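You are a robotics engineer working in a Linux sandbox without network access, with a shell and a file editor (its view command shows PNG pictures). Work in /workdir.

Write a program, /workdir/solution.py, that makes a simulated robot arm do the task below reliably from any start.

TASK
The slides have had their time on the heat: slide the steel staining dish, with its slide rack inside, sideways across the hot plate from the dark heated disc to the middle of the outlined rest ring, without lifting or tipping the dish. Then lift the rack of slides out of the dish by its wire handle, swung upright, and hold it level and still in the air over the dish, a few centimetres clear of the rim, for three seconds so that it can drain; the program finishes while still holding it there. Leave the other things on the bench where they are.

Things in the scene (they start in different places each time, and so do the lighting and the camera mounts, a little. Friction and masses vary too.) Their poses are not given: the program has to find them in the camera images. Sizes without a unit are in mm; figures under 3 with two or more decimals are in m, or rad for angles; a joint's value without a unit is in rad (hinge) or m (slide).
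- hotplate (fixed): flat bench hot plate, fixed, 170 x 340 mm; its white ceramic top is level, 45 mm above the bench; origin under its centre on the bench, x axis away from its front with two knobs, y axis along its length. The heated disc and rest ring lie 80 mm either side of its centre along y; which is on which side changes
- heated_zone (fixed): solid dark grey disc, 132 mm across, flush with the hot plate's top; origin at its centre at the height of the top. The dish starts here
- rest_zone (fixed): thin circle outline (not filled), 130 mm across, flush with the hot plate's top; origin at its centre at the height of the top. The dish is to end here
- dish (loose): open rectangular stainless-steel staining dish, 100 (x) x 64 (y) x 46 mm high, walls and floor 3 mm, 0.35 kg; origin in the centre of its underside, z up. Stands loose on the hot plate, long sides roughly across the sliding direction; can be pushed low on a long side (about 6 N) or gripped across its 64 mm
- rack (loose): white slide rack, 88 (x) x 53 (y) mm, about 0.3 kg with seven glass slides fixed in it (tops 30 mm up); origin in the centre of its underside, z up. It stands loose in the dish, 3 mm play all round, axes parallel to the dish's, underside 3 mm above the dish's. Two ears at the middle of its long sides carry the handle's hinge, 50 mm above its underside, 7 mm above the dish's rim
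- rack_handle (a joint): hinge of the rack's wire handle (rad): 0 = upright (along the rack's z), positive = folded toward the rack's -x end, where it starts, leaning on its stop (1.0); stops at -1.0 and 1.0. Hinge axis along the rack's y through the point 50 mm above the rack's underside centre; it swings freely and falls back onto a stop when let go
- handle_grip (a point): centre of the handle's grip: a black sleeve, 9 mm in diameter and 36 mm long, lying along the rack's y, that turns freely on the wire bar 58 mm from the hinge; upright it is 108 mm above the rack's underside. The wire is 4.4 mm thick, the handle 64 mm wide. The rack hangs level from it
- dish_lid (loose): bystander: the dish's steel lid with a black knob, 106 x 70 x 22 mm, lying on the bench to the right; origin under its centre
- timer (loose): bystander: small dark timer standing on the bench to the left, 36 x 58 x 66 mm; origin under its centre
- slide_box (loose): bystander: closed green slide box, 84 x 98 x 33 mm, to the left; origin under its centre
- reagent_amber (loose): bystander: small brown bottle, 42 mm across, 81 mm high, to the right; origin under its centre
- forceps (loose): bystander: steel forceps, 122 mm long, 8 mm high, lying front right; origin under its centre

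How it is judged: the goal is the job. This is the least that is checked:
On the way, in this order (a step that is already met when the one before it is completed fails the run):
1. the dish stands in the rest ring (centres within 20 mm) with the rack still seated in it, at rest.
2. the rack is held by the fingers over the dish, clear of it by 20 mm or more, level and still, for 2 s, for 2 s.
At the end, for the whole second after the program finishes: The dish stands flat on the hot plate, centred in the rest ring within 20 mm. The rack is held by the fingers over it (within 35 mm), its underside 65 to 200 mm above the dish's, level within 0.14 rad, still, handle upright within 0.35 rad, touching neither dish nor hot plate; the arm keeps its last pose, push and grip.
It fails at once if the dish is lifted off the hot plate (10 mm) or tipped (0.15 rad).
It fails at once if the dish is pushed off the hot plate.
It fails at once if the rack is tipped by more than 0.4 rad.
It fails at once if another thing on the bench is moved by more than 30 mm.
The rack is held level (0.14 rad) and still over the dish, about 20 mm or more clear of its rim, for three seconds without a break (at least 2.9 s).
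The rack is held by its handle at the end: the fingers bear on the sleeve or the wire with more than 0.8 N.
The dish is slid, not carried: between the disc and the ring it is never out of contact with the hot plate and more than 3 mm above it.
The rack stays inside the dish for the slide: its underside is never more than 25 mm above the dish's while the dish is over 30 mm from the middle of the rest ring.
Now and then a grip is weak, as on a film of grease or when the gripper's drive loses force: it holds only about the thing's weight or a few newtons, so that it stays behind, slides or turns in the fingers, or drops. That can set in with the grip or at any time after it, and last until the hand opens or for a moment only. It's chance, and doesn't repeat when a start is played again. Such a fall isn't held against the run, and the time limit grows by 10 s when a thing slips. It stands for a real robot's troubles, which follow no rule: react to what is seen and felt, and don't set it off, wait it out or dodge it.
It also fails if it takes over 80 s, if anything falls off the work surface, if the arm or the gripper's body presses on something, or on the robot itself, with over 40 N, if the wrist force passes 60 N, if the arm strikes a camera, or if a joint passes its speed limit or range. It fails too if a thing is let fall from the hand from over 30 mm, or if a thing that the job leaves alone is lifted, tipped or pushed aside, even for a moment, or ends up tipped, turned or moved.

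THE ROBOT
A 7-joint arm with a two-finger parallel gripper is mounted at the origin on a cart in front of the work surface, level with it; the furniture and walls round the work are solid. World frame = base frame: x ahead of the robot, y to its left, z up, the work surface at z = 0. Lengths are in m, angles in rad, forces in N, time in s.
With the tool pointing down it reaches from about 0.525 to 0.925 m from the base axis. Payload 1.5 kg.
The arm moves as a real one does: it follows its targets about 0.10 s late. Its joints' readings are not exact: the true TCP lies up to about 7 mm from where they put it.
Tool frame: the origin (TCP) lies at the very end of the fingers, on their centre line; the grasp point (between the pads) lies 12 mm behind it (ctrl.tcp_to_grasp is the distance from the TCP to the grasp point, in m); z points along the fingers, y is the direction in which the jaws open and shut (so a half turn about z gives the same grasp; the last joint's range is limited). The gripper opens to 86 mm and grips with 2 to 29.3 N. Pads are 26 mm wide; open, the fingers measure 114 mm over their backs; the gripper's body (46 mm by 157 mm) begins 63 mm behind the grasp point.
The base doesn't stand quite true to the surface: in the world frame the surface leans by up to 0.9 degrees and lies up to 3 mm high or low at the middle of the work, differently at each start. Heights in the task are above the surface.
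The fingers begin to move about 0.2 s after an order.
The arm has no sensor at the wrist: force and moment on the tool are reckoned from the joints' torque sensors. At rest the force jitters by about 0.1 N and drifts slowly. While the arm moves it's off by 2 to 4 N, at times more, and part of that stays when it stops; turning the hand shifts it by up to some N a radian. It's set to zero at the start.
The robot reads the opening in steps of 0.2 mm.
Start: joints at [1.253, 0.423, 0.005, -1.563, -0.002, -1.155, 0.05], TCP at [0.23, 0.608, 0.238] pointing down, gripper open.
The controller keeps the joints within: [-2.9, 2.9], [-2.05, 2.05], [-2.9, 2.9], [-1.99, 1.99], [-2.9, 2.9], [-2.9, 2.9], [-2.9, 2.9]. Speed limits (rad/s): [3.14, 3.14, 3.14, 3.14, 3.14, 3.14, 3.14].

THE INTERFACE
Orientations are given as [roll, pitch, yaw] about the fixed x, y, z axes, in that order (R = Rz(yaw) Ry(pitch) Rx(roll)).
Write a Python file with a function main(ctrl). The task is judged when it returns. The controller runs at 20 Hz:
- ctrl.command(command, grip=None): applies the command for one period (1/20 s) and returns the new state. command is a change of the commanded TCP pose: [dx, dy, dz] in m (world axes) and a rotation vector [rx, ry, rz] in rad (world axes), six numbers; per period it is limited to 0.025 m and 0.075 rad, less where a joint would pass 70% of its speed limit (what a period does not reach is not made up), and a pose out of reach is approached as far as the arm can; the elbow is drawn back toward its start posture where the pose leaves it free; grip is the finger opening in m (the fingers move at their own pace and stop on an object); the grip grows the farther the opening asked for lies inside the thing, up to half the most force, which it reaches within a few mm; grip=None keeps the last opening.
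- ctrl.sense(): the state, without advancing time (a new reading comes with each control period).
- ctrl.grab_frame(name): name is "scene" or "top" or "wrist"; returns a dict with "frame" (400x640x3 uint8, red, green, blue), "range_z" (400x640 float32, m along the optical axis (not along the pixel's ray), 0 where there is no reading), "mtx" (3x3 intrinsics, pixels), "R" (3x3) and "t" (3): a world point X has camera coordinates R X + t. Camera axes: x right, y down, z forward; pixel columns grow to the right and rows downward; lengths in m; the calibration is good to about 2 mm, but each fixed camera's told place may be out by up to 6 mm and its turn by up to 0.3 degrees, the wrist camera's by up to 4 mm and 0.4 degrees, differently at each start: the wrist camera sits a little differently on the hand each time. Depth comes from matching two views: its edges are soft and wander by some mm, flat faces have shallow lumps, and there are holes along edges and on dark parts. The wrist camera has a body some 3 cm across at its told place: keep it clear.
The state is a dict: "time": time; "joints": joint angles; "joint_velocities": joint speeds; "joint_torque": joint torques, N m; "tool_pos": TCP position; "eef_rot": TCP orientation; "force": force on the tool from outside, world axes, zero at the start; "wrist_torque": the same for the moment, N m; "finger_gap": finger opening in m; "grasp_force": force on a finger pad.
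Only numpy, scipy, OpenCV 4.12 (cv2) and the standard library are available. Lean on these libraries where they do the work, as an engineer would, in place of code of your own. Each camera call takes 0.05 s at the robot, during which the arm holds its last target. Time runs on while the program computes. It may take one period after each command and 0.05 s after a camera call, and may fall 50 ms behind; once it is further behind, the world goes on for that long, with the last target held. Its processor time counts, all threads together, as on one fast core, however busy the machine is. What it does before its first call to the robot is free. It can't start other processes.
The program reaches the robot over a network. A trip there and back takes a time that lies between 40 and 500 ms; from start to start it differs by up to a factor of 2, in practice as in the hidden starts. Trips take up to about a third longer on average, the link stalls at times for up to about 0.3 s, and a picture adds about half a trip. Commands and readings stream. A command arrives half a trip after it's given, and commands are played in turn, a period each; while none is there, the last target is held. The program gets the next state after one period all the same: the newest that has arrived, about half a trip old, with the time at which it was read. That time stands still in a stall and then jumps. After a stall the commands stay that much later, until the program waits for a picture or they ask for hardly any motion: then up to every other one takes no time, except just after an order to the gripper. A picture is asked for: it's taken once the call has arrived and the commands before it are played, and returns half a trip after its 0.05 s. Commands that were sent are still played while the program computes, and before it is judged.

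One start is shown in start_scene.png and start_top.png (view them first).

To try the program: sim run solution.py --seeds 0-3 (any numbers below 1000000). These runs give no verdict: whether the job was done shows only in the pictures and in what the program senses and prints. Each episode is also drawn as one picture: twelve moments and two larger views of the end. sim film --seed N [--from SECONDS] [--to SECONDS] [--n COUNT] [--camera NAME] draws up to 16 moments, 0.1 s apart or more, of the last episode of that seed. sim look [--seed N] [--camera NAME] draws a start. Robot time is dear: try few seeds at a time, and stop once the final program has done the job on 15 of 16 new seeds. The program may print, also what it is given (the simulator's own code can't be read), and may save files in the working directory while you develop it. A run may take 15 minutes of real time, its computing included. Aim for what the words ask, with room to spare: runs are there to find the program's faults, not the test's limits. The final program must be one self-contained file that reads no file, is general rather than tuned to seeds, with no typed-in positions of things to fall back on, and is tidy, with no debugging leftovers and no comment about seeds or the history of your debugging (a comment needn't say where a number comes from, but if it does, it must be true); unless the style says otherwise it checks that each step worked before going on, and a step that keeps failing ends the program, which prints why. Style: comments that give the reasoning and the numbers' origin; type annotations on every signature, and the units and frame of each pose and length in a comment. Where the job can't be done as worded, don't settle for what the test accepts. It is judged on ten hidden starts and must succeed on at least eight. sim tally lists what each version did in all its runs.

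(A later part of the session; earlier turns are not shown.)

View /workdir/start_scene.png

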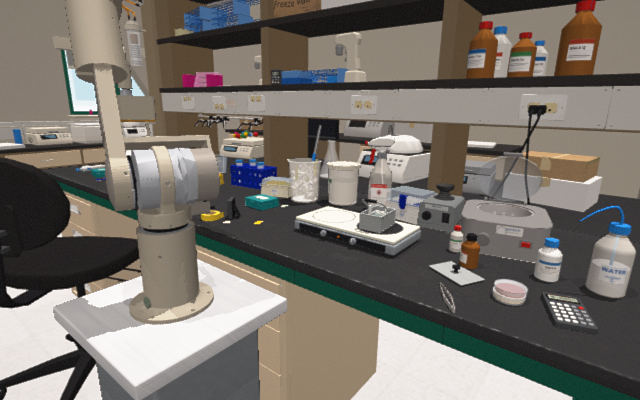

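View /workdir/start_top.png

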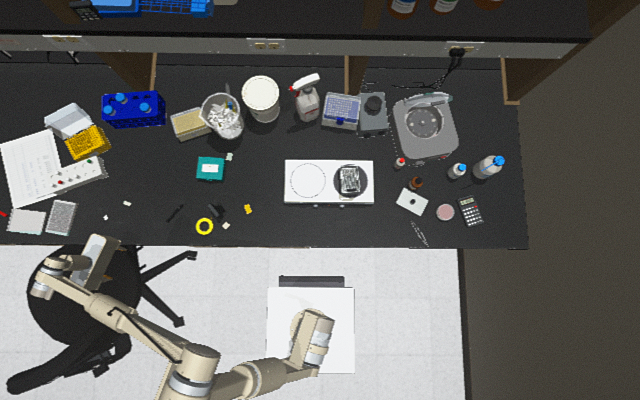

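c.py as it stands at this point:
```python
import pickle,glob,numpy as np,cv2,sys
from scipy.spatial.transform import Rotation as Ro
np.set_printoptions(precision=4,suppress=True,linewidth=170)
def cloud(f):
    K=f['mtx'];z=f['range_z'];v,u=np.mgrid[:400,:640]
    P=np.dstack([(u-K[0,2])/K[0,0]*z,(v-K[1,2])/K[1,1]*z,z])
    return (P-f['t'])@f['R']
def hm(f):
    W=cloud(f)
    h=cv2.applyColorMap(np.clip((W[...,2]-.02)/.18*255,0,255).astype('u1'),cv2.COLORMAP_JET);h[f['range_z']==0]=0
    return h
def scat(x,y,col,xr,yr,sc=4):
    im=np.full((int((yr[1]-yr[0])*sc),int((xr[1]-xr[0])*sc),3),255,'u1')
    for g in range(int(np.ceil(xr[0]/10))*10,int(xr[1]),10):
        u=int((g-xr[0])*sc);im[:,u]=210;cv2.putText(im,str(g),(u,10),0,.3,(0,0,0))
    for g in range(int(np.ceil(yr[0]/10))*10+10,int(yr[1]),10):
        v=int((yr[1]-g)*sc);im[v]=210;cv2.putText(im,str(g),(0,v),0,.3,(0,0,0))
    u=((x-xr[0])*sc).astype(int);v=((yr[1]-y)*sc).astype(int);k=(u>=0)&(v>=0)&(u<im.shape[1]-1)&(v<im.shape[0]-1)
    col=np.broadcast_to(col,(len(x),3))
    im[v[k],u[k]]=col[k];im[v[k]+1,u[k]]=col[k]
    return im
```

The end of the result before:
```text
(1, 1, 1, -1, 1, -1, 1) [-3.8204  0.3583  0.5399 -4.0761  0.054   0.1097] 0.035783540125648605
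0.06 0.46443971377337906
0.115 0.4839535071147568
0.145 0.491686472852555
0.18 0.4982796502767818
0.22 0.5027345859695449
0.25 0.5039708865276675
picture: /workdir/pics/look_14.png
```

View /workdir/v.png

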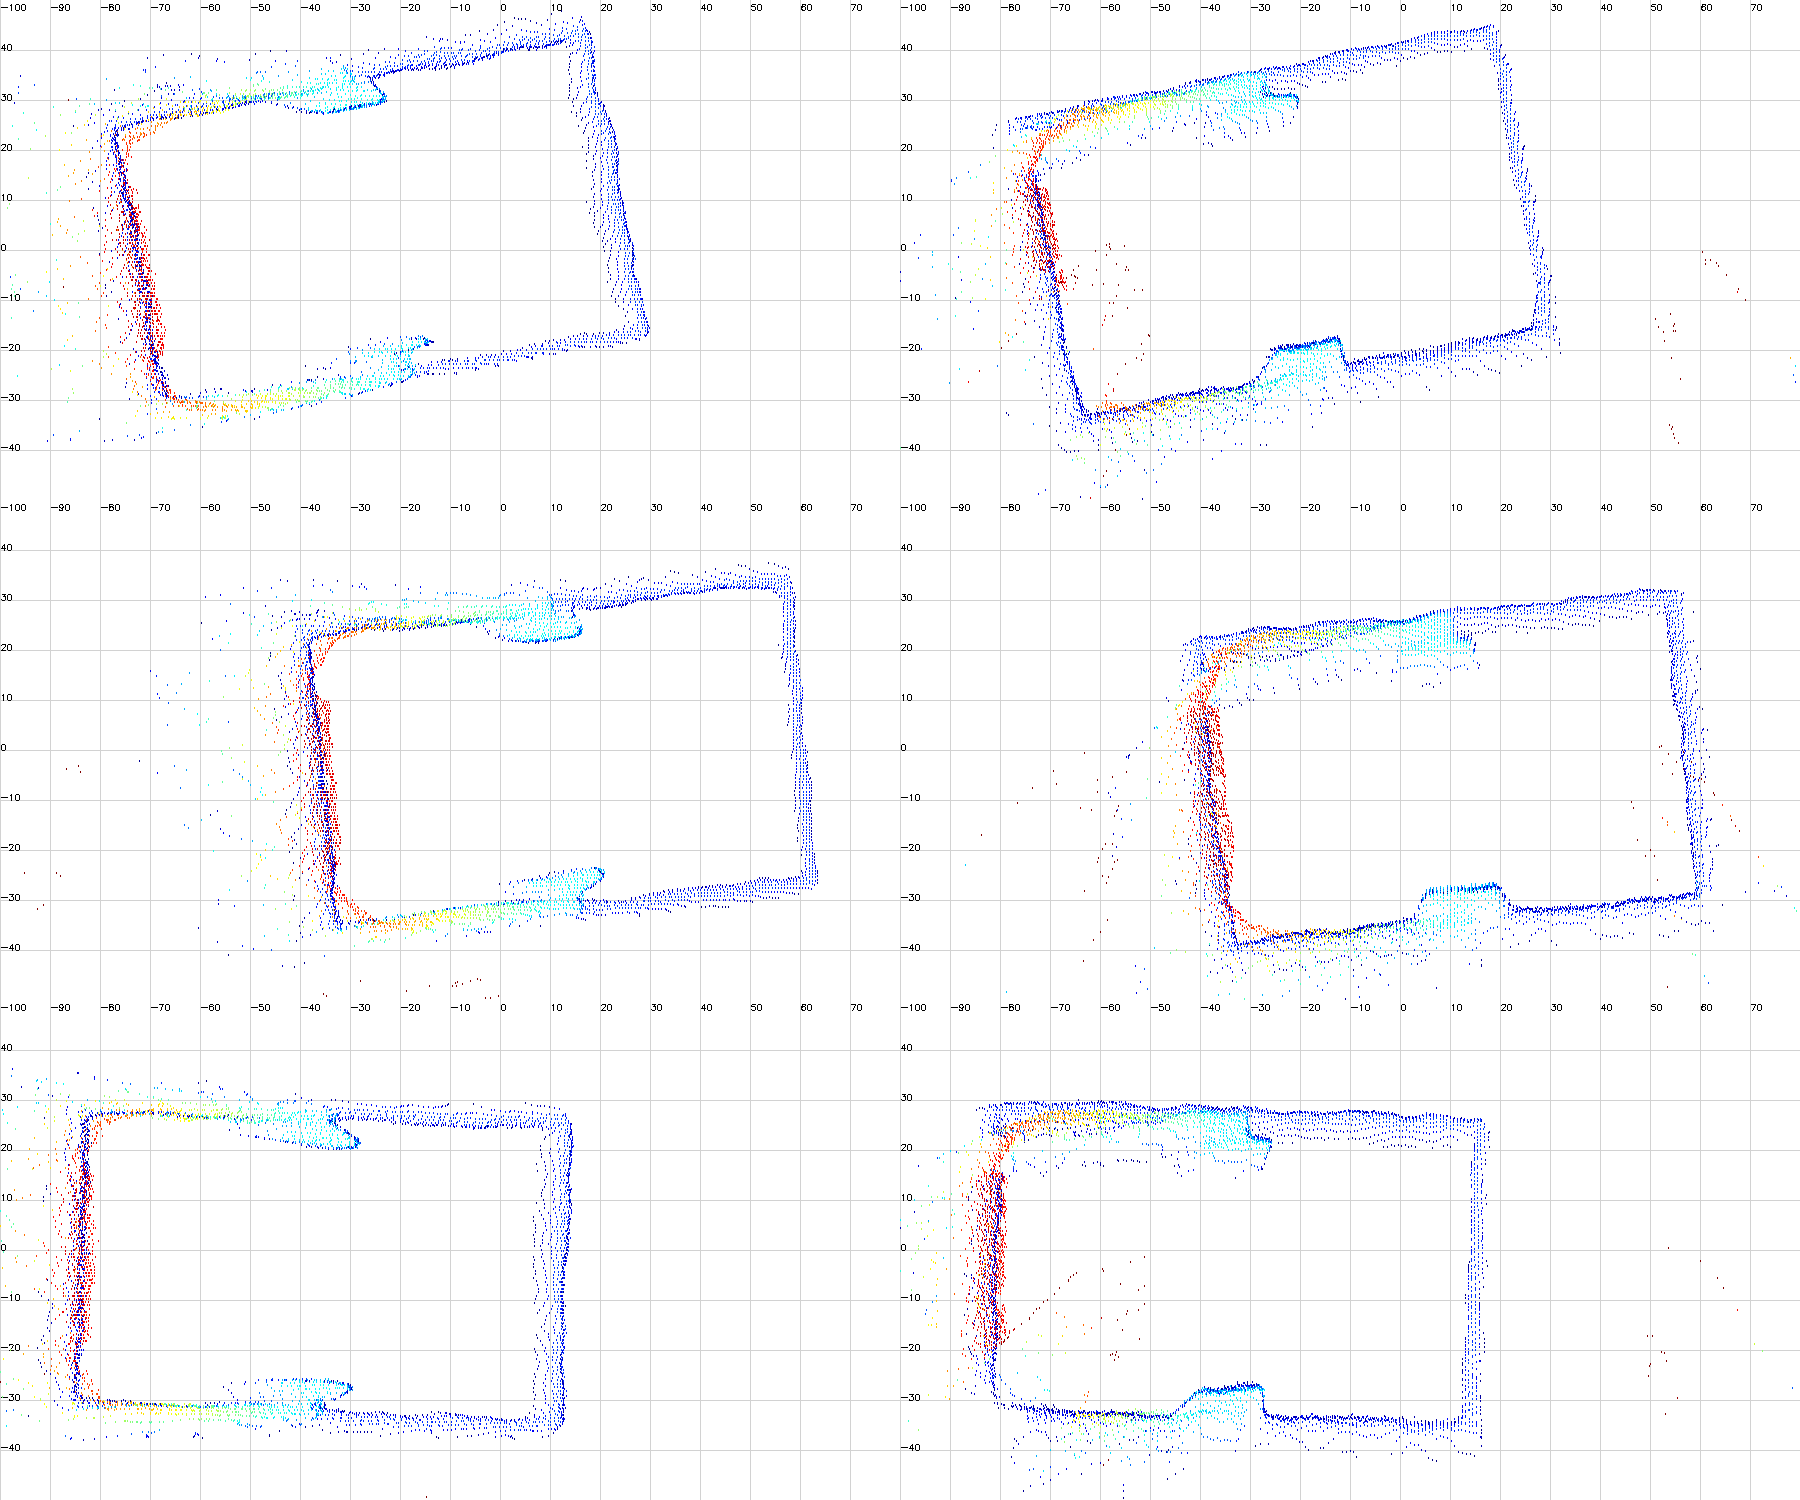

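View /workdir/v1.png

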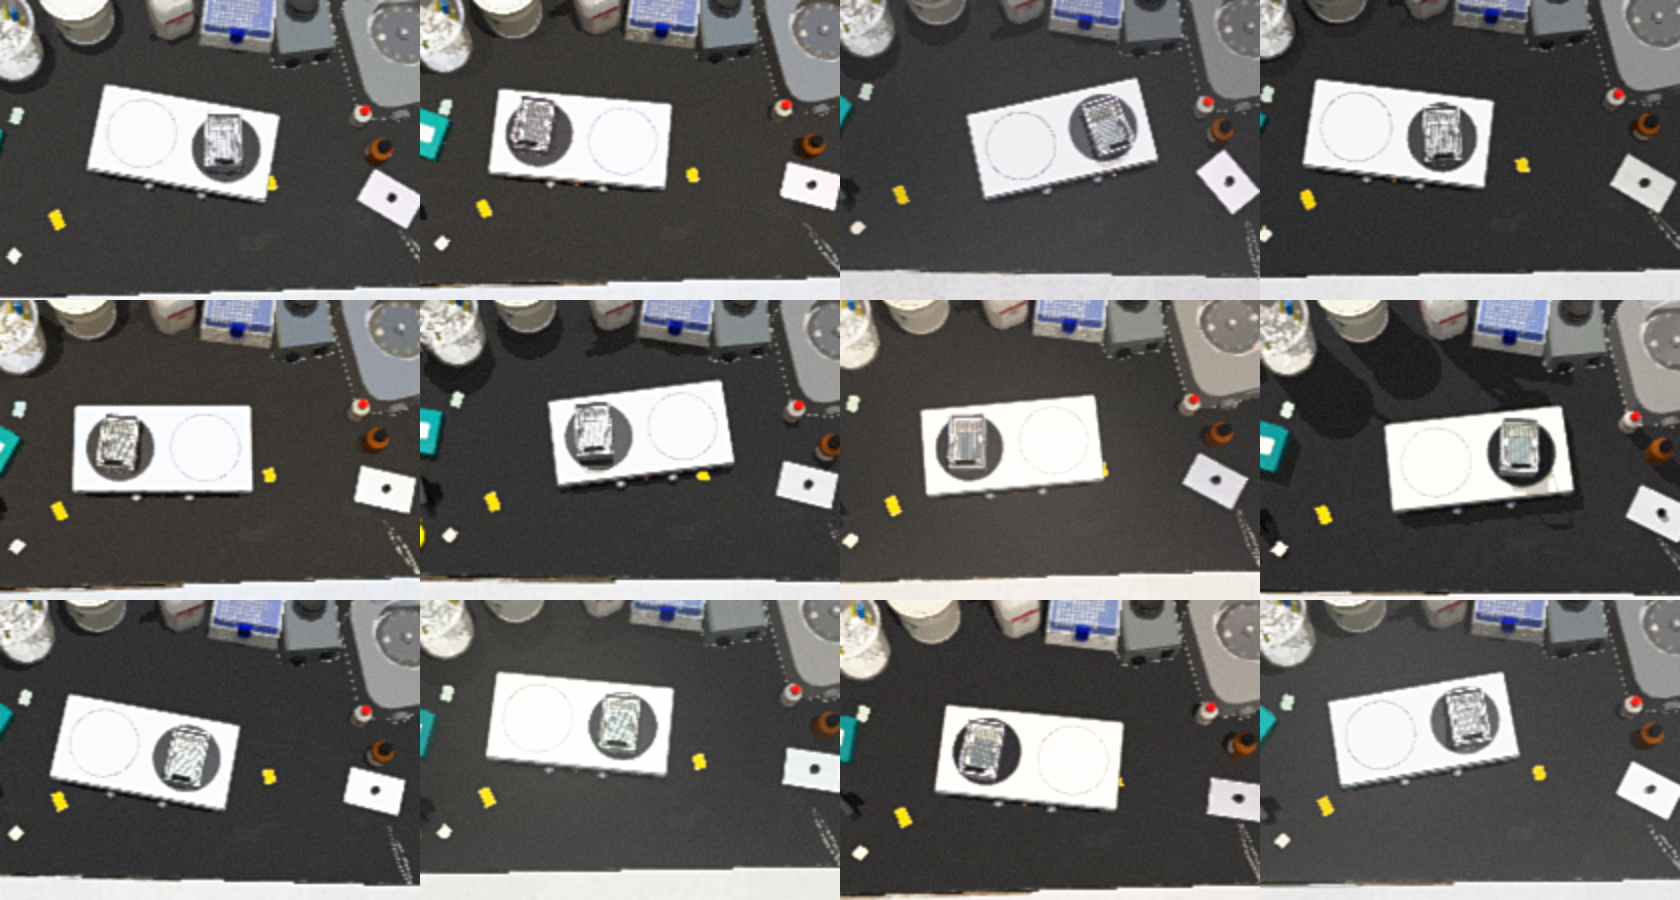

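```bash
cd /workdir; cat > p2.py <<'E'
import numpy as np
from scipy.spatial.transform import Rotation as Ro
def main(ctrl):
    s=ctrl.sense();p=s['tool_pos'].copy()
    def go(q,n,rz=0):
        nonlocal p
        for i in range(n): s=ctrl.command(np.r_[(q-p)/n,0,0,rz/n])
        p=q
        for i in range(12): s=ctrl.command(np.zeros(6))
        print(np.hypot(*q[:2]).round(3),np.hypot(*s['tool_pos'][:2]).round(4),s['tool_pos'].round(4),s['eef_rot'].round(3),s['joints'].round(2))
    u=p[:2]/np.linalg.norm(p[:2])
    go(np.r_[u*.5,.115],30,1.5)
    for r in(.47,.45,.43):go(np.r_[u*r,.115],8)
E
sim run p2.py --seeds 0
```

```text
seed 0: ran (6.46 s)
  peaks (forces smoothed over 0.04 s; joint_speed as a share of its limit): {'wrist_N': 0.87, 'joint_speed': 0.67}
  printed:
    0.5 0.5024 [0.177  0.4702 0.1177] [ 3.138e+00 -1.000e-03  2.711e+00] [ 1.51  0.36 -0.28 -1.99  0.14 -0.8  -1.56]
    0.47 0.473 [0.1671 0.4425 0.1169] [ 3.138 -0.     2.71 ] [ 1.89  0.48 -0.74 -1.99  0.43 -0.83 -1.8 ]
    0.45 0.4531 [0.1596 0.4241 0.117 ] [ 3.138 -0.     2.712] [ 2.13  0.7  -1.11 -1.99  0.78 -0.96 -2.1 ]
    0.43 0.4371 [0.1558 0.4083 0.1172] [-3.13   0.     2.704] [ 2.17  1.31 -1.59 -1.99  1.31 -1.49 -2.52]
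seed 0 drawn, picture: /workdir/pics/film_6_0.png
1 run
```

```bash
cd /workdir; cat > solution.py <<'E'
"""Slide a staining dish into the rest ring of a hot plate, then lift its rack out to drain.

The top camera finds the hot plate roughly. Everything that the fingers touch is then measured
from close by with the wrist camera, whose errors the hand shares, so that most of them cancel.

Units are m, rad, N and s. Frames:
  world   the robot's base: x ahead, y left, z up.
  tool    origin at the fingertips (TCP), z along the fingers, y along the jaws' travel.
  plate   a frame lying on the hot plate's top, z along its normal.
  dish    origin under the dish's centre, x along its length and away from the robot, z up.
  sleeve  origin at the centre of the handle's sleeve, y along it, z pointing away from the hinge.
Sizes given without a reason are those of the task description.
"""
from collections.abc import Callable, Sequence
from dataclasses import dataclass
from typing import Any

import cv2
import numpy as np
from scipy.optimize import least_squares
from scipy.spatial.transform import Rotation

# ---- The things (m, rad) ----
PLATE_SIZE = np.array([0.170, 0.340])
PLATE_HEIGHT = 0.045
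ZONE_OFFSET = 0.080                          # disc and ring from the plate's centre, along its y
RING_RADIUS = 0.065
DISH_WIDTH = 0.064
RIM_HEIGHT = 0.046
RIM_HALF = np.array([0.0485, 0.0305])        # dish frame: to the middle of the 3 mm walls
RACK_SEAT = 0.003                            # the seated rack's underside above the dish's
HINGE_HEIGHT = 0.050                         # above the rack's underside
SLIDE_TOPS = 0.030                           # above the rack's underside
HANDLE_LENGTH = 0.058
HANDLE_STOP = 1.0
WIRE_RADIUS = 0.0022
LEG_OFFSET = 0.032 - WIRE_RADIUS             # sleeve frame: y of the legs' centre lines
BEND_RADIUS = 0.010                          # of the wire's corners, read off wrist pictures
SLEEVE_RADIUS = 0.0045
SLEEVE_HALF = 0.018

# ---- The robot ----
PERIOD = 0.05
JAWS_OPEN = 0.086
PAD_LENGTH = 0.023       # the pads run from the fingertips to twice the grasp point's 11.5 mm
INNER_REACH = 0.525      # from the base axis, with the tool pointing down
WRIST_LEVER = 0.25       # TCP to wrist, roughly: how far leaning the hand moves the wrist out
SPEED = 0.25             # mean, in free air; a smooth move peaks at 1.5 times its mean
TURN_RATE = 0.85         # mean; peaks at 0.064 rad a period, inside the 0.075 allowed

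# ---- The plan ----
LOOK_HEIGHT = 0.165      # TCP above the plate: clears the handle even with the rack on the rim
LOOK_AHEAD = 0.045       # tool x of the thing looked at: under the camera, not behind the fingers
PUSH_HEIGHT = 0.010      # fingertips above the plate: far below the 35 mm at which 6 N would tip
CAGE_GAP = DISH_WIDTH + 0.002   # jaws guide the dish without squeezing, so they cannot carry it
RING_TOLERANCE = 0.010   # half of what is allowed
SLEEVE_GAP = 0.040       # jaws before the grasp: 15 mm free on either side of the sleeve
SLEEVE_DEPTH = 0.014     # sleeve's centre behind the fingertips: near the middle of the pads
CLEARANCE = 0.038        # rack's underside above the rim while it drains
MAX_SAG = 0.005          # the sleeve may sink this far and still lie well within the pads
DRAIN_TIME = 3.3         # three seconds and a little
PRESS_LIMIT = 18.0       # N; the push takes about 6 and the force reading errs by about 4
MAX_SLIDES = 3
MAX_LIFTS = 5


class Failure(Exception):
    """The job cannot go on."""


class Setback(Exception):
    """A step did not work and may be tried again."""


@dataclass(frozen=True)
class Pose:
    """A frame within a parent frame: origin in m, and orientation."""
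    pos: np.ndarray
    rot: Rotation

    def __matmul__(self, child: "Pose") -> "Pose":
        return Pose(self.outward(child.pos), self.rot * child.rot)

    def inverse(self) -> "Pose":
        return Pose(self.inward(np.zeros(3)), self.rot.inv())

    def outward(self, points: np.ndarray) -> np.ndarray:
        """Points (m) of this frame, expressed in the parent frame."""
        return points @ self.rot.as_matrix().T + self.pos

    def inward(self, points: np.ndarray) -> np.ndarray:
        """Points (m) of the parent frame, expressed in this frame."""
        return (points - self.pos) @ self.rot.as_matrix()

    def toward(self, other: "Pose", share: float) -> "Pose":
        """The pose that lies a share (0 to 1) of the straight way to another."""
        turn = (other.rot * self.rot.inv()).as_rotvec()
        return Pose(self.pos + share * (other.pos - self.pos),
                    Rotation.from_rotvec(share * turn) * self.rot)


def pose(x: float = 0.0, y: float = 0.0, z: float = 0.0,
         roll: float = 0.0, pitch: float = 0.0, yaw: float = 0.0) -> Pose:
    """A pose from m and rad about the parent's fixed axes."""
    return Pose(np.array([x, y, z]), Rotation.from_euler("xyz", [roll, pitch, yaw]))


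def tool_pose(state: dict[str, Any]) -> Pose:
    """The tool in the world, as the joints tell it."""
    return pose(*state["tool_pos"], *state["eef_rot"])


# The tool pointing down in the dish frame, with its jaws closing across or along the dish.
JAWS_ACROSS = pose(roll=np.pi)
JAWS_ALONG = pose(roll=np.pi, yaw=np.pi / 2)


# ---------------------------------------------------------------- Seeing

@dataclass(frozen=True)
class View:
    """One picture and its depth."""
    rgb: np.ndarray
    depth: np.ndarray     # m along the optical axis, 0 without a reading
    points: np.ndarray    # m, world, one for each pixel
    camera: Pose          # world


@dataclass(frozen=True)
class Handle:
    """The rack's handle as found."""
    sleeve: Pose          # the sleeve frame in the dish frame
    seated: bool          # whether it lies where a seated rack's handle rests on a stop


def make_view(shot: dict[str, Any], shift: np.ndarray) -> View:
    """Turn a camera's answer into points; shift (m, camera frame) corrects its told place."""
    depth, k = shot["range_z"], shot["mtx"]
    rows, cols = np.indices(depth.shape)
    local = np.dstack([(cols - k[0, 2]) / k[0, 0] * depth, (rows - k[1, 2]) / k[1, 1] * depth, depth])
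    camera = Pose(shot["R"].T @ (shift - shot["t"]), Rotation.from_matrix(shot["R"].T))
    return View(shot["frame"], depth, camera.outward(local), camera)


def thin(points: np.ndarray, count: int) -> np.ndarray:
    """An even sample of about count points, to keep a fit quick."""
    return points[::max(1, len(points) // count)]


def middle(values: np.ndarray) -> np.ndarray:
    """The midpoint of the values' extent, ignoring strays."""
    return np.percentile(values, [2, 98], axis=0).mean(axis=0)


def crests(view: View) -> np.ndarray:
    """Mask of pixels on the near side of things, without the hand.

    Depth is smeared from each edge toward the background, so only pixels about as near as their
    nearest neighbour are real. The fingertips are 0.15 m from the wrist camera; what lies round
    them in the picture is smeared too.
    """
    depth = np.where(view.depth > 0, view.depth, 9.0).astype(np.float32)
    hand = cv2.dilate((depth < 0.155).astype(np.uint8), np.ones((9, 9), np.uint8)) > 0
    return (view.depth > 0) & ~hand & (depth - cv2.erode(depth, np.ones((5, 5), np.uint8)) < 0.004)


def wrist_camera_shift(view: View, tool: Pose) -> np.ndarray:
    """The wrist camera's mounting error (m, camera frame), from where it sees the open pads."""
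    hue, saturation, _ = cv2.split(cv2.cvtColor(view.rgb, cv2.COLOR_RGB2HSV))
    orange = (hue > 8) & (hue < 30) & (saturation > 150) & (view.depth > 0) & (view.depth < 0.17)
    pads = tool.inward(view.points[orange])
    centres = []
    for side in (-1, 1):
        pad = pads[side * pads[:, 1] > 0]
        if len(pad) < 200:
            raise Setback("the wrist camera does not see both finger pads")
        # A pad's rear end faces the camera and gives x and z; its inner face gives y.
        rear = pad[pad[:, 2] < np.percentile(pad[:, 2], 5) + 0.002]
        face = pad[np.abs(pad[:, 2] + PAD_LENGTH / 2) < 0.006]
        centres.append([middle(rear[:, 0]), np.median(face[:, 1]), np.median(rear[:, 2])])
    error = np.array([0.0, 0.0, -PAD_LENGTH]) - np.mean(centres, axis=0)
    if not np.linalg.norm(error) < 0.008:    # 4 mm and 0.4 degrees are possible
        raise Setback("the finger pads are not where the wrist camera could see them")
    return (view.camera.rot.inv() * tool.rot).apply(error)


def find_zones(view: View) -> tuple[Pose, Pose]:
    """Rough plate frames (world) at the heated disc and at the rest ring, from the top camera."""
    x, y, z = np.moveaxis(view.points, 2, 0)
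    near = (view.depth > 0) & (x > 0) & (np.hypot(x, y) < 1.0)
    bench = np.median(z[near & (np.abs(z) < 0.02)])
    raised = (near & (z > bench + 0.028) & (z < bench + 0.15)).astype(np.uint8)
    count, labels, stats, _ = cv2.connectedComponentsWithStats(
        cv2.morphologyEx(raised, cv2.MORPH_OPEN, np.ones((3, 3), np.uint8)))
    top = near & (np.abs(z - bench - PLATE_HEIGHT) < 0.012)
    grey = view.rgb.mean(axis=2)
    for label in np.flatnonzero(stats[1:count, cv2.CC_STAT_AREA] > 1000) + 1:
        outline = view.points[(labels == label) & top][:, :2].astype(np.float32)
        if len(outline) < 1000:              # the top covers some 4000 pixels
            continue
        centre, size, degrees = cv2.minAreaRect(outline)
        if np.abs(np.sort(size) - PLATE_SIZE).max() > 0.03:
            continue
        yaw = np.radians(degrees) + (0.0 if size[0] < size[1] else np.pi / 2)
        plate = pose(*centre, bench + PLATE_HEIGHT, yaw=(yaw + np.pi / 2) % np.pi - np.pi / 2)
        zones = [plate @ pose(y=side * ZONE_OFFSET) for side in (-1, 1)]
        shades = [grey[near & (np.hypot(x - zone.pos[0], y - zone.pos[1]) < 0.06)].mean()
                  for zone in zones]
        dark = int(np.argmin(shades))
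        return zones[dark], zones[1 - dark]
    raise Setback("the top camera does not show the hot plate")


def fit_plate(view: View, guess: Pose) -> Pose:
    """The guessed plate frame (world), moved and tilted onto the plate's top as seen round it."""
    points = guess.inward(view.points[::4, ::4][view.depth[::4, ::4] > 0])
    points = points[(np.abs(points[:, :2]) < [0.08, 0.11]).all(axis=1) & (np.abs(points[:, 2]) < 0.02)]
    if len(points) < 300:
        raise Setback("the wrist camera does not show the hot plate's top")
    fit = least_squares(lambda p: points[:, :2] @ p[:2] + p[2] - points[:, 2],
                        [0.0, 0.0, np.median(points[:, 2])], loss="cauchy", f_scale=0.001)
    return guess @ pose(z=fit.x[2], roll=fit.x[1], pitch=-fit.x[0])


def find_ring(view: View, guess: Pose) -> Pose:
    """The plate frame (world) at the centre of the ring's thin dark line."""
    plate = fit_plate(view, guess)
    grey = cv2.cvtColor(view.rgb, cv2.COLOR_RGB2GRAY)
    # A black-hat answers to thin lines but not to the edges of shadows; the threshold is relative
    # to the surroundings so that it holds inside a shadow too.
    dip = cv2.morphologyEx(grey, cv2.MORPH_BLACKHAT, np.ones((7, 7), np.uint8)).astype(float)
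    line = plate.inward(view.points[(dip > 0.15 * (grey + dip)) & (dip > 12) & (view.depth > 0)])
    line = line[(np.abs(line[:, 2]) < 0.004) & (np.hypot(line[:, 0], line[:, 1]) < 0.088), :2]
    if len(line) < 200:
        raise Setback("the rest ring's outline is not visible")
    fit = least_squares(lambda centre: np.linalg.norm(line - centre, axis=1) - RING_RADIUS,
                        middle(line), loss="cauchy", f_scale=0.002)
    spokes = line[np.abs(fit.fun) < 0.003] - fit.x
    sectors, _ = np.histogram(np.arctan2(spokes[:, 1], spokes[:, 0]), 24, (-np.pi, np.pi))
    if np.mean(sectors > 2) < 0.6:
        raise Setback("the lines on the hot plate do not make up the rest ring")
    return plate @ pose(*fit.x)


def find_dish(view: View, guess: Pose) -> Pose:
    """The dish frame (world), from a rectangle fitted to the rim."""
    plate = fit_plate(view, guess)
    points = plate.inward(view.points[crests(view)])
    # From 39 mm up to the rim there is nothing but wall: the slides end at 33 mm.
    rim = points[(np.abs(points[:, 2] - RIM_HEIGHT + 0.002) < 0.005)
                 & (np.hypot(points[:, 0], points[:, 1]) < 0.095)]
    if len(rim) < 200:
        raise Setback("the dish's rim is not visible")
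    rim = thin(rim, 800)

    def off_wall(p: np.ndarray) -> np.ndarray:
        return (np.abs(pose(p[0], p[1], yaw=p[2]).inward(rim)[:, :2]) - RIM_HALF).max(axis=1)

    fit = min((least_squares(off_wall, [*middle(rim[:, :2]), yaw], loss="cauchy", f_scale=0.0015,
                             x_scale=[1, 1, 25]) for yaw in (-0.2, 0.0, 0.2)), key=lambda f: f.cost)
    if np.mean(np.abs(fit.fun) < 0.003) < 0.5:
        raise Setback("what stands on the hot plate does not fit the dish's rim")
    return plate @ pose(fit.x[0], fit.x[1], yaw=fit.x[2])


def off_handle(points: np.ndarray) -> np.ndarray:
    """Distance (m) of points in the sleeve frame from the surface of the wire or the sleeve."""
    x, y, z = points[:, 0], np.abs(points[:, 1]), points[:, 2]
    # Within the handle's plane the wire is the outline of a box with rounded corners.
    corner = np.column_stack([y - LEG_OFFSET + BEND_RADIUS, z + BEND_RADIUS])
    outline = (np.linalg.norm(np.maximum(corner, 0), axis=1)
               + np.minimum(corner.max(axis=1), 0) - BEND_RADIUS)
    sleeve = np.maximum(np.hypot(x, z) - SLEEVE_RADIUS, y - SLEEVE_HALF)
    return np.minimum(np.hypot(outline, x) - WIRE_RADIUS, sleeve)


def find_handle(view: View, dish: Pose) -> Handle:
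    """Fit all six freedoms of the handle: after a slip the rack may lie askew or on the rim."""
    points = dish.inward(view.points[crests(view)])
    points = points[(np.abs(points[:, :2]) < [0.10, 0.06]).all(axis=1) & (points[:, 2] > RIM_HEIGHT)]
    if len(points) < 200:
        raise Setback("the rack's handle is not visible")
    # The sleeve is the highest part, and the ears end some 28 mm below its top.
    top = np.sort(points[:, 2])[-40]
    wire = thin(points[points[:, 2] > top - 0.023], 600)
    start = np.median(wire[wire[:, 2] > top - 0.006], axis=0) - [0, 0, SLEEVE_RADIUS]

    def misfit(p: np.ndarray) -> np.ndarray:
        return off_handle((pose(*p[:3], roll=p[3], yaw=p[5]) @ pose(pitch=p[4])).inward(wire))

    fit = min((least_squares(misfit, [*start, 0.0, lean, 0.0], loss="cauchy", f_scale=0.001,
                             x_scale=[1, 1, 1, 30, 30, 30], max_nfev=40)
               for lean in (-HANDLE_STOP, 0.0, HANDLE_STOP)), key=lambda f: f.cost)
    if np.mean(np.abs(fit.fun) < 0.002) < 0.6:
        raise Setback("what stands out of the dish does not fit the handle")
    x, y, z, roll, lean, yaw = fit.x
    stop = np.sign(x) * HANDLE_STOP
    resting = pose(z=RACK_SEAT + HINGE_HEIGHT, pitch=stop).outward(np.array([0, 0, HANDLE_LENGTH]))
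    seated = bool((np.abs(fit.x[:3] - resting) < [0.007, 0.008, 0.004]).all() and abs(roll) < 0.1)
    if seated:                               # then these are known better than they are seen
        z, roll, lean = resting[2], 0.0, stop
    return Handle(pose(x, y, z, roll=roll, yaw=yaw) @ pose(pitch=lean), seated)


def find_hanging_rack(view: View, expected: Pose) -> tuple[float, float]:
    """How far (m) the rack hangs below its expected pose (world), and its tilt (rad) from it."""
    points = expected.inward(view.points[crests(view)])
    # The slides' top edges, without the rack's ends and ears; they sink with a slipping sleeve.
    tops = points[(np.abs(points[:, :2]) < [0.034, 0.021]).all(axis=1)
                  & (np.abs(points[:, 2] - SLIDE_TOPS + 0.006) < 0.016)]
    if len(tops) < 300:
        raise Setback("the rack is not under the hand")
    tops = thin(tops, 1000)
    fit = least_squares(lambda p: tops[:, :2] @ p[:2] + p[2] - tops[:, 2],
                        [0.0, 0.0, np.median(tops[:, 2])], loss="cauchy", f_scale=0.001)
    return float(SLIDE_TOPS - fit.x[2]), float(np.arctan(np.hypot(*fit.x[:2])))


# ---------------------------------------------------------------- Moving

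Watch = Callable[[dict[str, Any]], None]     # looks at a state and raises Setback if it is bad


class Robot:
    """Streams smooth tool motions and takes pictures. All poses are the tool's, in the world."""

    def __init__(self, ctrl: Any) -> None:
        self.ctrl = ctrl
        self.state: dict[str, Any] = ctrl.sense()
        self.target = tool_pose(self.state)  # where the commands sent so far lead
        self.camera_shift = np.zeros(3)      # m, wrist camera frame

    def step(self, target: Pose, watches: Sequence[Watch] = (), grip: float | None = None) -> None:
        """Spend one period going to a nearby pose."""
        turn = (target.rot * self.target.rot.inv()).as_rotvec()
        self.state = self.ctrl.command(np.r_[target.pos - self.target.pos, turn], grip)
        self.target = target
        for watch in watches:
            watch(self.state)

    def follow(self, path: Callable[[float], Pose], seconds: float,
               watches: Sequence[Watch] = ()) -> None:
        """Run along path(0..1), starting and ending at rest."""
        for t in np.linspace(0, 1, int(np.ceil(seconds / PERIOD)) + 1)[1:]:
            self.step(path(t * t * (3 - 2 * t)), watches)

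    def move(self, goal: Pose, speed: float = SPEED, watches: Sequence[Watch] = ()) -> None:
        """Go straight to a pose at a mean speed (m/s)."""
        start = self.target
        seconds = max(np.linalg.norm(goal.pos - start.pos) / speed,
                      (goal.rot * start.rot.inv()).magnitude() / TURN_RATE, 0.5)
        self.follow(lambda share: start.toward(goal, share), seconds, watches)

    def wait(self, seconds: float, watches: Sequence[Watch] = ()) -> None:
        for _ in range(round(seconds / PERIOD)):
            self.step(self.target, watches)

    def settle(self, watches: Sequence[Watch] = ()) -> None:
        """Wait until the readings, which come late, show the arm at rest at its target."""
        for _ in range(50):                  # 2.5 s covers the slowest trip with a stall in it
            self.step(self.target, watches)
            if (np.linalg.norm(self.state["tool_pos"] - self.target.pos) < 0.004
                    and np.abs(self.state["joint_velocities"]).max() < 0.02):
                return
        raise Setback("the arm does not come to rest at its target")

    def set_jaws(self, gap: float) -> None:
        """Order an opening (m) without waiting for it."""
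        self.step(self.target, grip=gap)

    def await_jaws(self, done: Callable[[dict[str, Any]], bool], complaint: str) -> None:
        for _ in range(60):                  # 3 s: the fingers' full travel and the slowest trip
            if done(self.state):
                return
            self.step(self.target)
        raise Setback(complaint)

    def move_jaws(self, gap: float) -> None:
        """Order an opening (m) and wait for it."""
        self.set_jaws(gap)
        self.await_jaws(lambda s: abs(s["finger_gap"] - gap) < 0.002, "the fingers are blocked")

    def press_watch(self) -> Watch:
        """A watch for unexpected contact, relative to now because the force reading drifts."""
        before = np.array(self.state["force"])

        def watch(state: dict[str, Any]) -> None:
            if np.linalg.norm(state["force"] - before) > PRESS_LIMIT:
                raise Setback("the hand presses on something")
        return watch

    def view(self, camera: str = "wrist") -> View:
        shift = self.camera_shift if camera == "wrist" else np.zeros(3)
        return make_view(self.ctrl.grab_frame(camera), shift)

    def rise(self, plate: Pose) -> None:
        """Go straight up to the looking height over a plate frame (world)."""
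        x, y, z = plate.inward(self.target.pos)
        if z < LOOK_HEIGHT - 0.01:
            self.move(Pose(plate.outward(np.array([x, y, LOOK_HEIGHT])), self.target.rot), 0.15)

    def look_at(self, spot: Pose, jaws: Pose) -> View:
        """Take a wrist picture from over a plate frame (world)."""
        self.rise(spot)
        self.move(spot @ pose(z=LOOK_HEIGHT) @ jaws @ pose(x=-LOOK_AHEAD * (jaws is JAWS_ALONG)))
        self.settle()
        return self.view()


def insist(step: Callable[[], Any], tries: int = 3) -> Any:
    """The result of a step that can simply be repeated, such as a measurement."""
    for _ in range(tries - 1):
        try:
            return step()
        except Setback as setback:
            print(f"Again, because {setback}.")
    try:
        return step()
    except Setback as setback:
        raise Failure(f"{tries} times in a row, {setback}") from None


# ---------------------------------------------------------------- The job

def swing_round_to(robot: Robot, goal: Pose) -> None:
    """Travel to a tool pose (world) on an arc about the base; a chord would be out of reach."""
    start = robot.target
    radii = [np.hypot(*end.pos[:2]) for end in (start, goal)]

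    def arc(share: float) -> Pose:
        chord = start.toward(goal, share)
        stretch = np.interp(share, [0, 1], radii) / np.hypot(*chord.pos[:2])
        return Pose(chord.pos * [stretch, stretch, 1.0], chord.rot)

    robot.follow(arc, max(np.linalg.norm(goal.pos - start.pos) / SPEED,
                          (goal.rot * start.rot.inv()).magnitude() / TURN_RATE))


def slide_dish(robot: Robot, dish: Pose, ring: Pose) -> None:
    """Straddle the dish low down and guide it to the ring's centre (both frames in the world)."""
    way = dish.inward(ring.pos)
    # One pad pushes and the other keeps the dish from turning. That only serves across the dish:
    # a correction along it needs a light pinch, and is too short to raise the dish.
    gap = CAGE_GAP if abs(way[0]) < 0.5 * abs(way[1]) else DISH_WIDTH - 0.002
    lag = max(gap - DISH_WIDTH, 0.0) / 2 * np.sign(way[1])
    straddle = pose(z=PUSH_HEIGHT) @ JAWS_ACROSS
    robot.set_jaws(JAWS_OPEN)
    robot.move(dish @ pose(z=LOOK_HEIGHT - 0.04) @ JAWS_ACROSS)
    robot.move_jaws(JAWS_OPEN)
    watches = [robot.press_watch()]
    try:
        robot.move(dish @ pose(z=RIM_HEIGHT + 0.015) @ JAWS_ACROSS, 0.12, watches)
        robot.move(dish @ straddle, 0.05, watches)
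        robot.settle(watches)
        robot.set_jaws(gap)
        robot.await_jaws(lambda s: s["finger_gap"] < CAGE_GAP + 0.002, "the jaws are blocked")
        robot.move(dish @ pose(way[0], way[1] + lag, way[2]) @ straddle, 0.04, watches)
        robot.settle(watches)
    finally:
        robot.move_jaws(JAWS_OPEN)


def watch_grip(state: dict[str, Any]) -> None:
    """Raise if the sleeve has left the fingers or their force (about 14 N) has given way."""
    if not holds_sleeve(state):
        raise Setback("the handle has slipped out of the fingers")
    if state["grasp_force"] < 5.0:
        raise Setback("the grip has gone weak")


def holds_sleeve(state: dict[str, Any]) -> bool:
    return abs(state["finger_gap"] - 2 * SLEEVE_RADIUS) < 0.003


class Lift:
    """One try at raising the rack by its handle.

    The motion is planned for the 'grip' frame, given in the dish frame: origin at the sleeve's
    centre, y along the sleeve, z up the middle of the hand.
    """

    HAND = pose(z=-SLEEVE_DEPTH) @ JAWS_ALONG    # the tool in the grip frame

    def __init__(self, robot: Robot, dish: Pose, handle: Handle) -> None:
        self.robot, self.dish, self.handle = robot, dish, handle
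        self.hinge = handle.sleeve @ pose(z=-HANDLE_LENGTH)
        up = handle.sleeve.rot.inv().apply([0.0, 0.0, 1.0])
        self.to_upright = float(np.arctan2(up[0], up[2]))    # rad about the hinge
        # A sleeve folded toward the robot can lie inside the reach of a vertical hand. It turns
        # freely, so the hand may lean about it to bring the wrist farther out.
        shortfall = INNER_REACH - np.hypot(*dish.outward(handle.sleeve.pos)[:2])
        self.lean = float(np.clip(shortfall / WRIST_LEVER, 0.0, 0.3))
        self.drain = pose(z=RIM_HEIGHT + CLEARANCE + HINGE_HEIGHT + HANDLE_LENGTH)
        self.swung = 0.0     # share of the swing commanded so far
        self.sag = 0.0       # m that the sleeve was last seen to have sunk in the fingers

    def tool(self, grip: Pose) -> Pose:
        """The tool in the world for a grip frame in the dish frame."""
        return self.dish @ grip @ self.HAND

    def swing(self, share: float) -> Pose:
        """The tool (world) with the handle a share of the way from its stop to upright."""
        self.swung = share
        # The arc widens by 2 mm: an error then takes weight off the rack instead of crushing it.
        grip = (self.hinge @ pose(pitch=share * self.to_upright)
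                @ pose(z=HANDLE_LENGTH + 0.002 * share)
                @ pose(pitch=(1 - share) * (self.to_upright + self.lean)))
        return self.tool(pose(z=self.sag) @ grip)

    def grasp(self) -> None:
        robot, goal = self.robot, self.swing(0.0)
        robot.set_jaws(SLEEVE_GAP)
        robot.move(goal @ pose(z=-0.04), 0.12)
        robot.move_jaws(SLEEVE_GAP)
        watches = [robot.press_watch()]
        robot.move(goal, 0.05, watches)
        robot.settle(watches)
        robot.set_jaws(0.0)
        robot.await_jaws(lambda s: s["finger_gap"] < 0.012, "the jaws do not close on the sleeve")
        robot.wait(0.3)                      # for the force to build up
        watch_grip(robot.state)

    def raise_rack(self) -> None:
        robot = self.robot
        watches = [watch_grip, robot.press_watch()]
        robot.follow(self.swing, 2.0, watches)
        if self.handle.seated:
            # Just off the floor, centre the rack while the walls still damp its swing: it then
            # rises without rubbing, and falls back into the dish if it slips.
            via = pose(z=RACK_SEAT + HINGE_HEIGHT + HANDLE_LENGTH + 0.008)
        else:
            via = Pose(np.r_[self.hinge.pos[:2], self.drain.pos[2]], self.drain.rot)
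        robot.move(self.tool(via), 0.012 if self.handle.seated else 0.03, watches)
        robot.move(self.tool(self.drain), 0.035 if self.handle.seated else 0.01, watches)
        robot.settle(watches)

    def let_drain(self) -> None:
        """Return once pictures and fingers have shown the rack still and level for DRAIN_TIME."""
        robot = self.robot
        expected = self.dish @ pose(z=RIM_HEIGHT + CLEARANCE)
        since, sag_then = np.inf, np.inf
        deadline = robot.state["time"] + 3 * DRAIN_TIME
        while robot.state["time"] < deadline:
            self.sag, tilt = find_hanging_rack(robot.view(), expected)
            robot.wait(0.1, [watch_grip])
            if self.sag > MAX_SAG:
                raise Setback("the sleeve is sliding down the pads")
            if tilt > 0.1:                   # 0.14 is allowed
                raise Setback("the rack hangs askew")
            if abs(self.sag - sag_then) > 0.0015:    # it has moved: the time starts anew
                since, sag_then = robot.state["time"], self.sag
            if robot.state["time"] - since >= DRAIN_TIME:
                print(f"Holding the rack {1000 * (CLEARANCE - self.sag):.0f} mm clear of the rim, "
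                      f"level within {tilt:.2f} rad.")
                return
        raise Setback("the rack does not hang still")

    def put_back(self) -> None:
        """Retrace the lift while the sleeve is in the fingers, so as not to drop the rack."""
        robot, reached = self.robot, self.swung

        def watch_sleeve(state: dict[str, Any]) -> None:
            if not holds_sleeve(state):
                raise Setback("the handle has left the fingers")

        try:
            watch_sleeve(robot.state)
            watches = [watch_sleeve, robot.press_watch()]
            if reached == 1.0:
                robot.move(self.swing(1.0), 0.06, watches)
            if reached > 0.0:
                robot.follow(lambda share: self.swing(reached * (1 - share)), 1.2, watches)
            robot.settle(watches)
        except Setback as setback:
            print(f"Letting go, because {setback}.")
        robot.move_jaws(SLEEVE_GAP)


def do_job(robot: Robot) -> None:
    robot.camera_shift = insist(lambda: wrist_camera_shift(robot.view(), robot.target))
    disc, ring = insist(lambda: find_zones(robot.view("top")))
    swing_round_to(robot, ring @ pose(z=LOOK_HEIGHT) @ JAWS_ACROSS)
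    ring = insist(lambda: find_ring(robot.look_at(ring, JAWS_ACROSS), ring))
    dish = insist(lambda: find_dish(robot.look_at(disc, JAWS_ACROSS), disc))

    def survey(guess: Pose) -> tuple[Pose, Handle]:
        view = robot.look_at(guess, JAWS_ALONG)
        found = find_dish(view, guess)
        return found, find_handle(view, found)

    slides = lifts = 0
    handle: Handle | None = None
    while True:
        miss = float(np.hypot(*ring.inward(dish.pos)[:2]))
        if handle is None or (miss > RING_TOLERANCE and handle.seated):
            if slides == MAX_SLIDES:
                raise Failure(f"the dish is still {1000 * miss:.0f} mm from the ring's centre")
            slides += 1
            try:
                slide_dish(robot, dish, ring)
            except Setback as setback:
                print(f"The slide stopped, because {setback}.")
            # The dish is under the hand, wherever the slide ended.
            dish = dish @ pose(*dish.inward(robot.target.pos)[:2])
        else:
            if miss > 2 * RING_TOLERANCE:
                raise Failure("the dish is out of the ring, and the rack is not seated in it")
            if lifts == MAX_LIFTS:
                raise Failure(f"the rack could not be held in {MAX_LIFTS} tries")
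            lifts += 1
            print(f"The dish stands {1000 * miss:.1f} mm from the ring's centre; lifting the rack.")
            lift = Lift(robot, dish, handle)
            try:
                lift.grasp()
                lift.raise_rack()
                lift.let_drain()
                return
            except Setback as setback:
                print(f"The lift stopped, because {setback}.")
                lift.put_back()
        dish, handle = insist(lambda: survey(dish))


def main(ctrl: Any) -> None:
    try:
        do_job(Robot(ctrl))
    except (Failure, Setback) as reason:
        print(f"Giving up: {reason}.")
E
cat > t1.py <<'E'
from c import *
import solution as S,time
def e(p):return np.r_[p.pos*1e3,p.rot.as_euler('xyz')]
for p in sorted(glob.glob('d/p0*')):
    s,fr=pickle.load(open(p,'rb'));print(S.wrist_camera_shift(S.make_view(fr['wrist'],np.zeros(3)),S.tool_pose(s))*1e3)
for p in sorted(glob.glob('d/p1*')):
    log,fr=pickle.load(open(p,'rb'))
    disc,ring=S.find_zones(S.make_view(fr[0][1],np.zeros(3)));print('zones',e(disc),e(ring))
    sh=[S.wrist_camera_shift(S.make_view(f,np.zeros(3)),S.tool_pose(s)) for t,f,s in fr[2:6]];print(np.array(sh)*1e3)
    for t,f,s in fr[2:]:
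        t0=time.process_time();v=S.make_view(f,np.mean(sh,0))
        try:
            if t in('mid','L'):print(t,'ring',e(S.find_ring(v,ring)))
            d=S.find_dish(v,disc);h=S.find_handle(v,d);print(t,e(d),e(h.sleeve),h.seated,round(time.process_time()-t0,2))
        except S.Setback as x:print(t,x)
E
python3 t1.py
```

```text
[-1.4745 -1.0159  0.8663]
[ 2.4034 -0.4161  1.1787]
zones [544.7725 -95.8768  51.3834   0.       0.       0.075 ] [532.7795  63.6731  51.3834   0.       0.       0.075 ]
[[-1.5216 -1.2785 -0.0304]
 [-1.2203 -1.046   1.013 ]
 [-1.5926 -1.2366  0.6162]
 [-1.5987 -0.8461  1.1717]]
mid ring [535.7923  68.2663  51.8423   0.0134  -0.0097   0.075 ]
mid [538.7737 -86.3593  49.6528   0.0139  -0.0133   0.1908] [-49.7953   2.3653  84.3375  -0.      -1.      -0.0373] True 0.36
R [538.7138 -88.4581  50.1295   0.0112  -0.0104   0.1931] [-49.8307   0.62    84.3375  -0.      -1.      -0.0255] True 0.47
L ring [535.7916  68.5104  51.207    0.0151  -0.0094   0.075 ]
L [538.7765 -85.1046  48.8848   0.0147  -0.0105   0.1874] [-50.139   -1.966   84.3375  -0.      -1.       0.0077] True 0.59
R90 [538.1857 -88.9426  50.1738   0.0047  -0.0051   0.1915] [-49.3126  -1.048   84.3375  -0.      -1.       0.0032] True 0.45
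R-90 [539.4675 -88.7113  49.8231   0.0061  -0.0179   0.1929] [-48.7323   1.0134  84.3375  -0.      -1.      -0.0168] True 0.47
in [538.4652 -88.468   51.1377   0.0062  -0.0184   0.1892] [-47.8438   0.9724  84.3375   0.      -1.      -0.0176] True 0.35
zones [558.9822   8.5803  44.2101   0.       0.       0.2098] [525.6589 165.0717  44.2101   0.       0.       0.2098]
[[ 2.3781 -0.3972 -0.0138]
 [ 2.79   -0.2278  0.9817]
 [ 3.1441 -0.4928  0.7068]
 [ 2.1829 -0.4205  0.6592]]
mid ring [536.3723 163.3959  48.2243   0.0045   0.0033   0.2098]
mid [580.4667   7.0722  47.5845   0.0042   0.0034   0.098 ] [-49.3779  -0.7552  84.3375  -0.      -1.      -0.0201] True 0.42
R [580.5419   5.0388  47.6034   0.0021   0.0022   0.1063] [-49.2552   1.0279  84.3375   0.      -1.       0.0028] True 0.57
L ring [536.324  164.0212  47.5693   0.0051   0.0036   0.2098]
L [580.4119   8.4443  46.7162   0.0058   0.0041   0.1009] [-49.3663  -1.3017  84.3375   0.      -1.       0.0269] True 0.33
R90 [580.2145   4.9961  47.6475  -0.0024   0.0042   0.1028] [-48.2533  -1.0616  84.3375  -0.      -1.       0.0107] True 0.51
R-90 [579.6577   5.3714  47.5109   0.002   -0.0017   0.1052] [-47.4389   1.3006  84.3375   0.      -1.      -0.0059] True 0.5
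in [578.9309   5.9472  48.3036   0.003   -0.0003   0.1019] [-47.3014   1.2715  84.3375  -0.      -1.      -0.0204] True 0.47
zones [ 523.1276 -114.9325   49.1071    0.        0.       -0.1961] [554.3013  42.0012  49.1071   0.       0.      -0.1961]
[[-0.7228 -1.5074 -1.6936]
 [-0.4199 -1.4059 -0.7541]
 [-0.9311 -1.4089 -1.038 ]
 [-0.7383 -1.0506 -0.8081]]
mid ring [556.0912  44.2121  48.3586   0.0102  -0.0114  -0.1961]
mid [ 528.8341 -113.6313   46.8261    0.0085   -0.0116   -0.0347] [-48.1634   1.5514  84.3375   0.      -1.      -0.0904] True 0.35
R [ 528.5048 -115.2943   46.5696    0.0067   -0.0114   -0.0349] [-49.8026   0.7374  84.3375   0.      -1.      -0.0107] True 0.56
L ring [555.6859  45.1598  48.3194   0.0113  -0.0106  -0.1961]
L [ 528.1937 -112.2168   46.686     0.0098   -0.0091   -0.0341] [ 2.4313 -2.8225 54.5952 -3.0935  1.0891 -3.1259] False 0.41
R90 [ 529.1264 -114.4954   46.4554    0.009    -0.0144   -0.0323] [-49.2352  -1.0122  84.3375   0.      -1.       0.0001] True 0.54
R-90 [ 527.9899 -114.657    46.4934    0.0101   -0.0097   -0.0335] [-49.0249   0.3226  84.3375   0.      -1.      -0.    ] True 0.31
in [ 526.6588 -114.7118   46.8675    0.0106   -0.0093   -0.0245] [-48.0705   0.9791  84.3375   0.      -1.      -0.0077] True 0.48
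```

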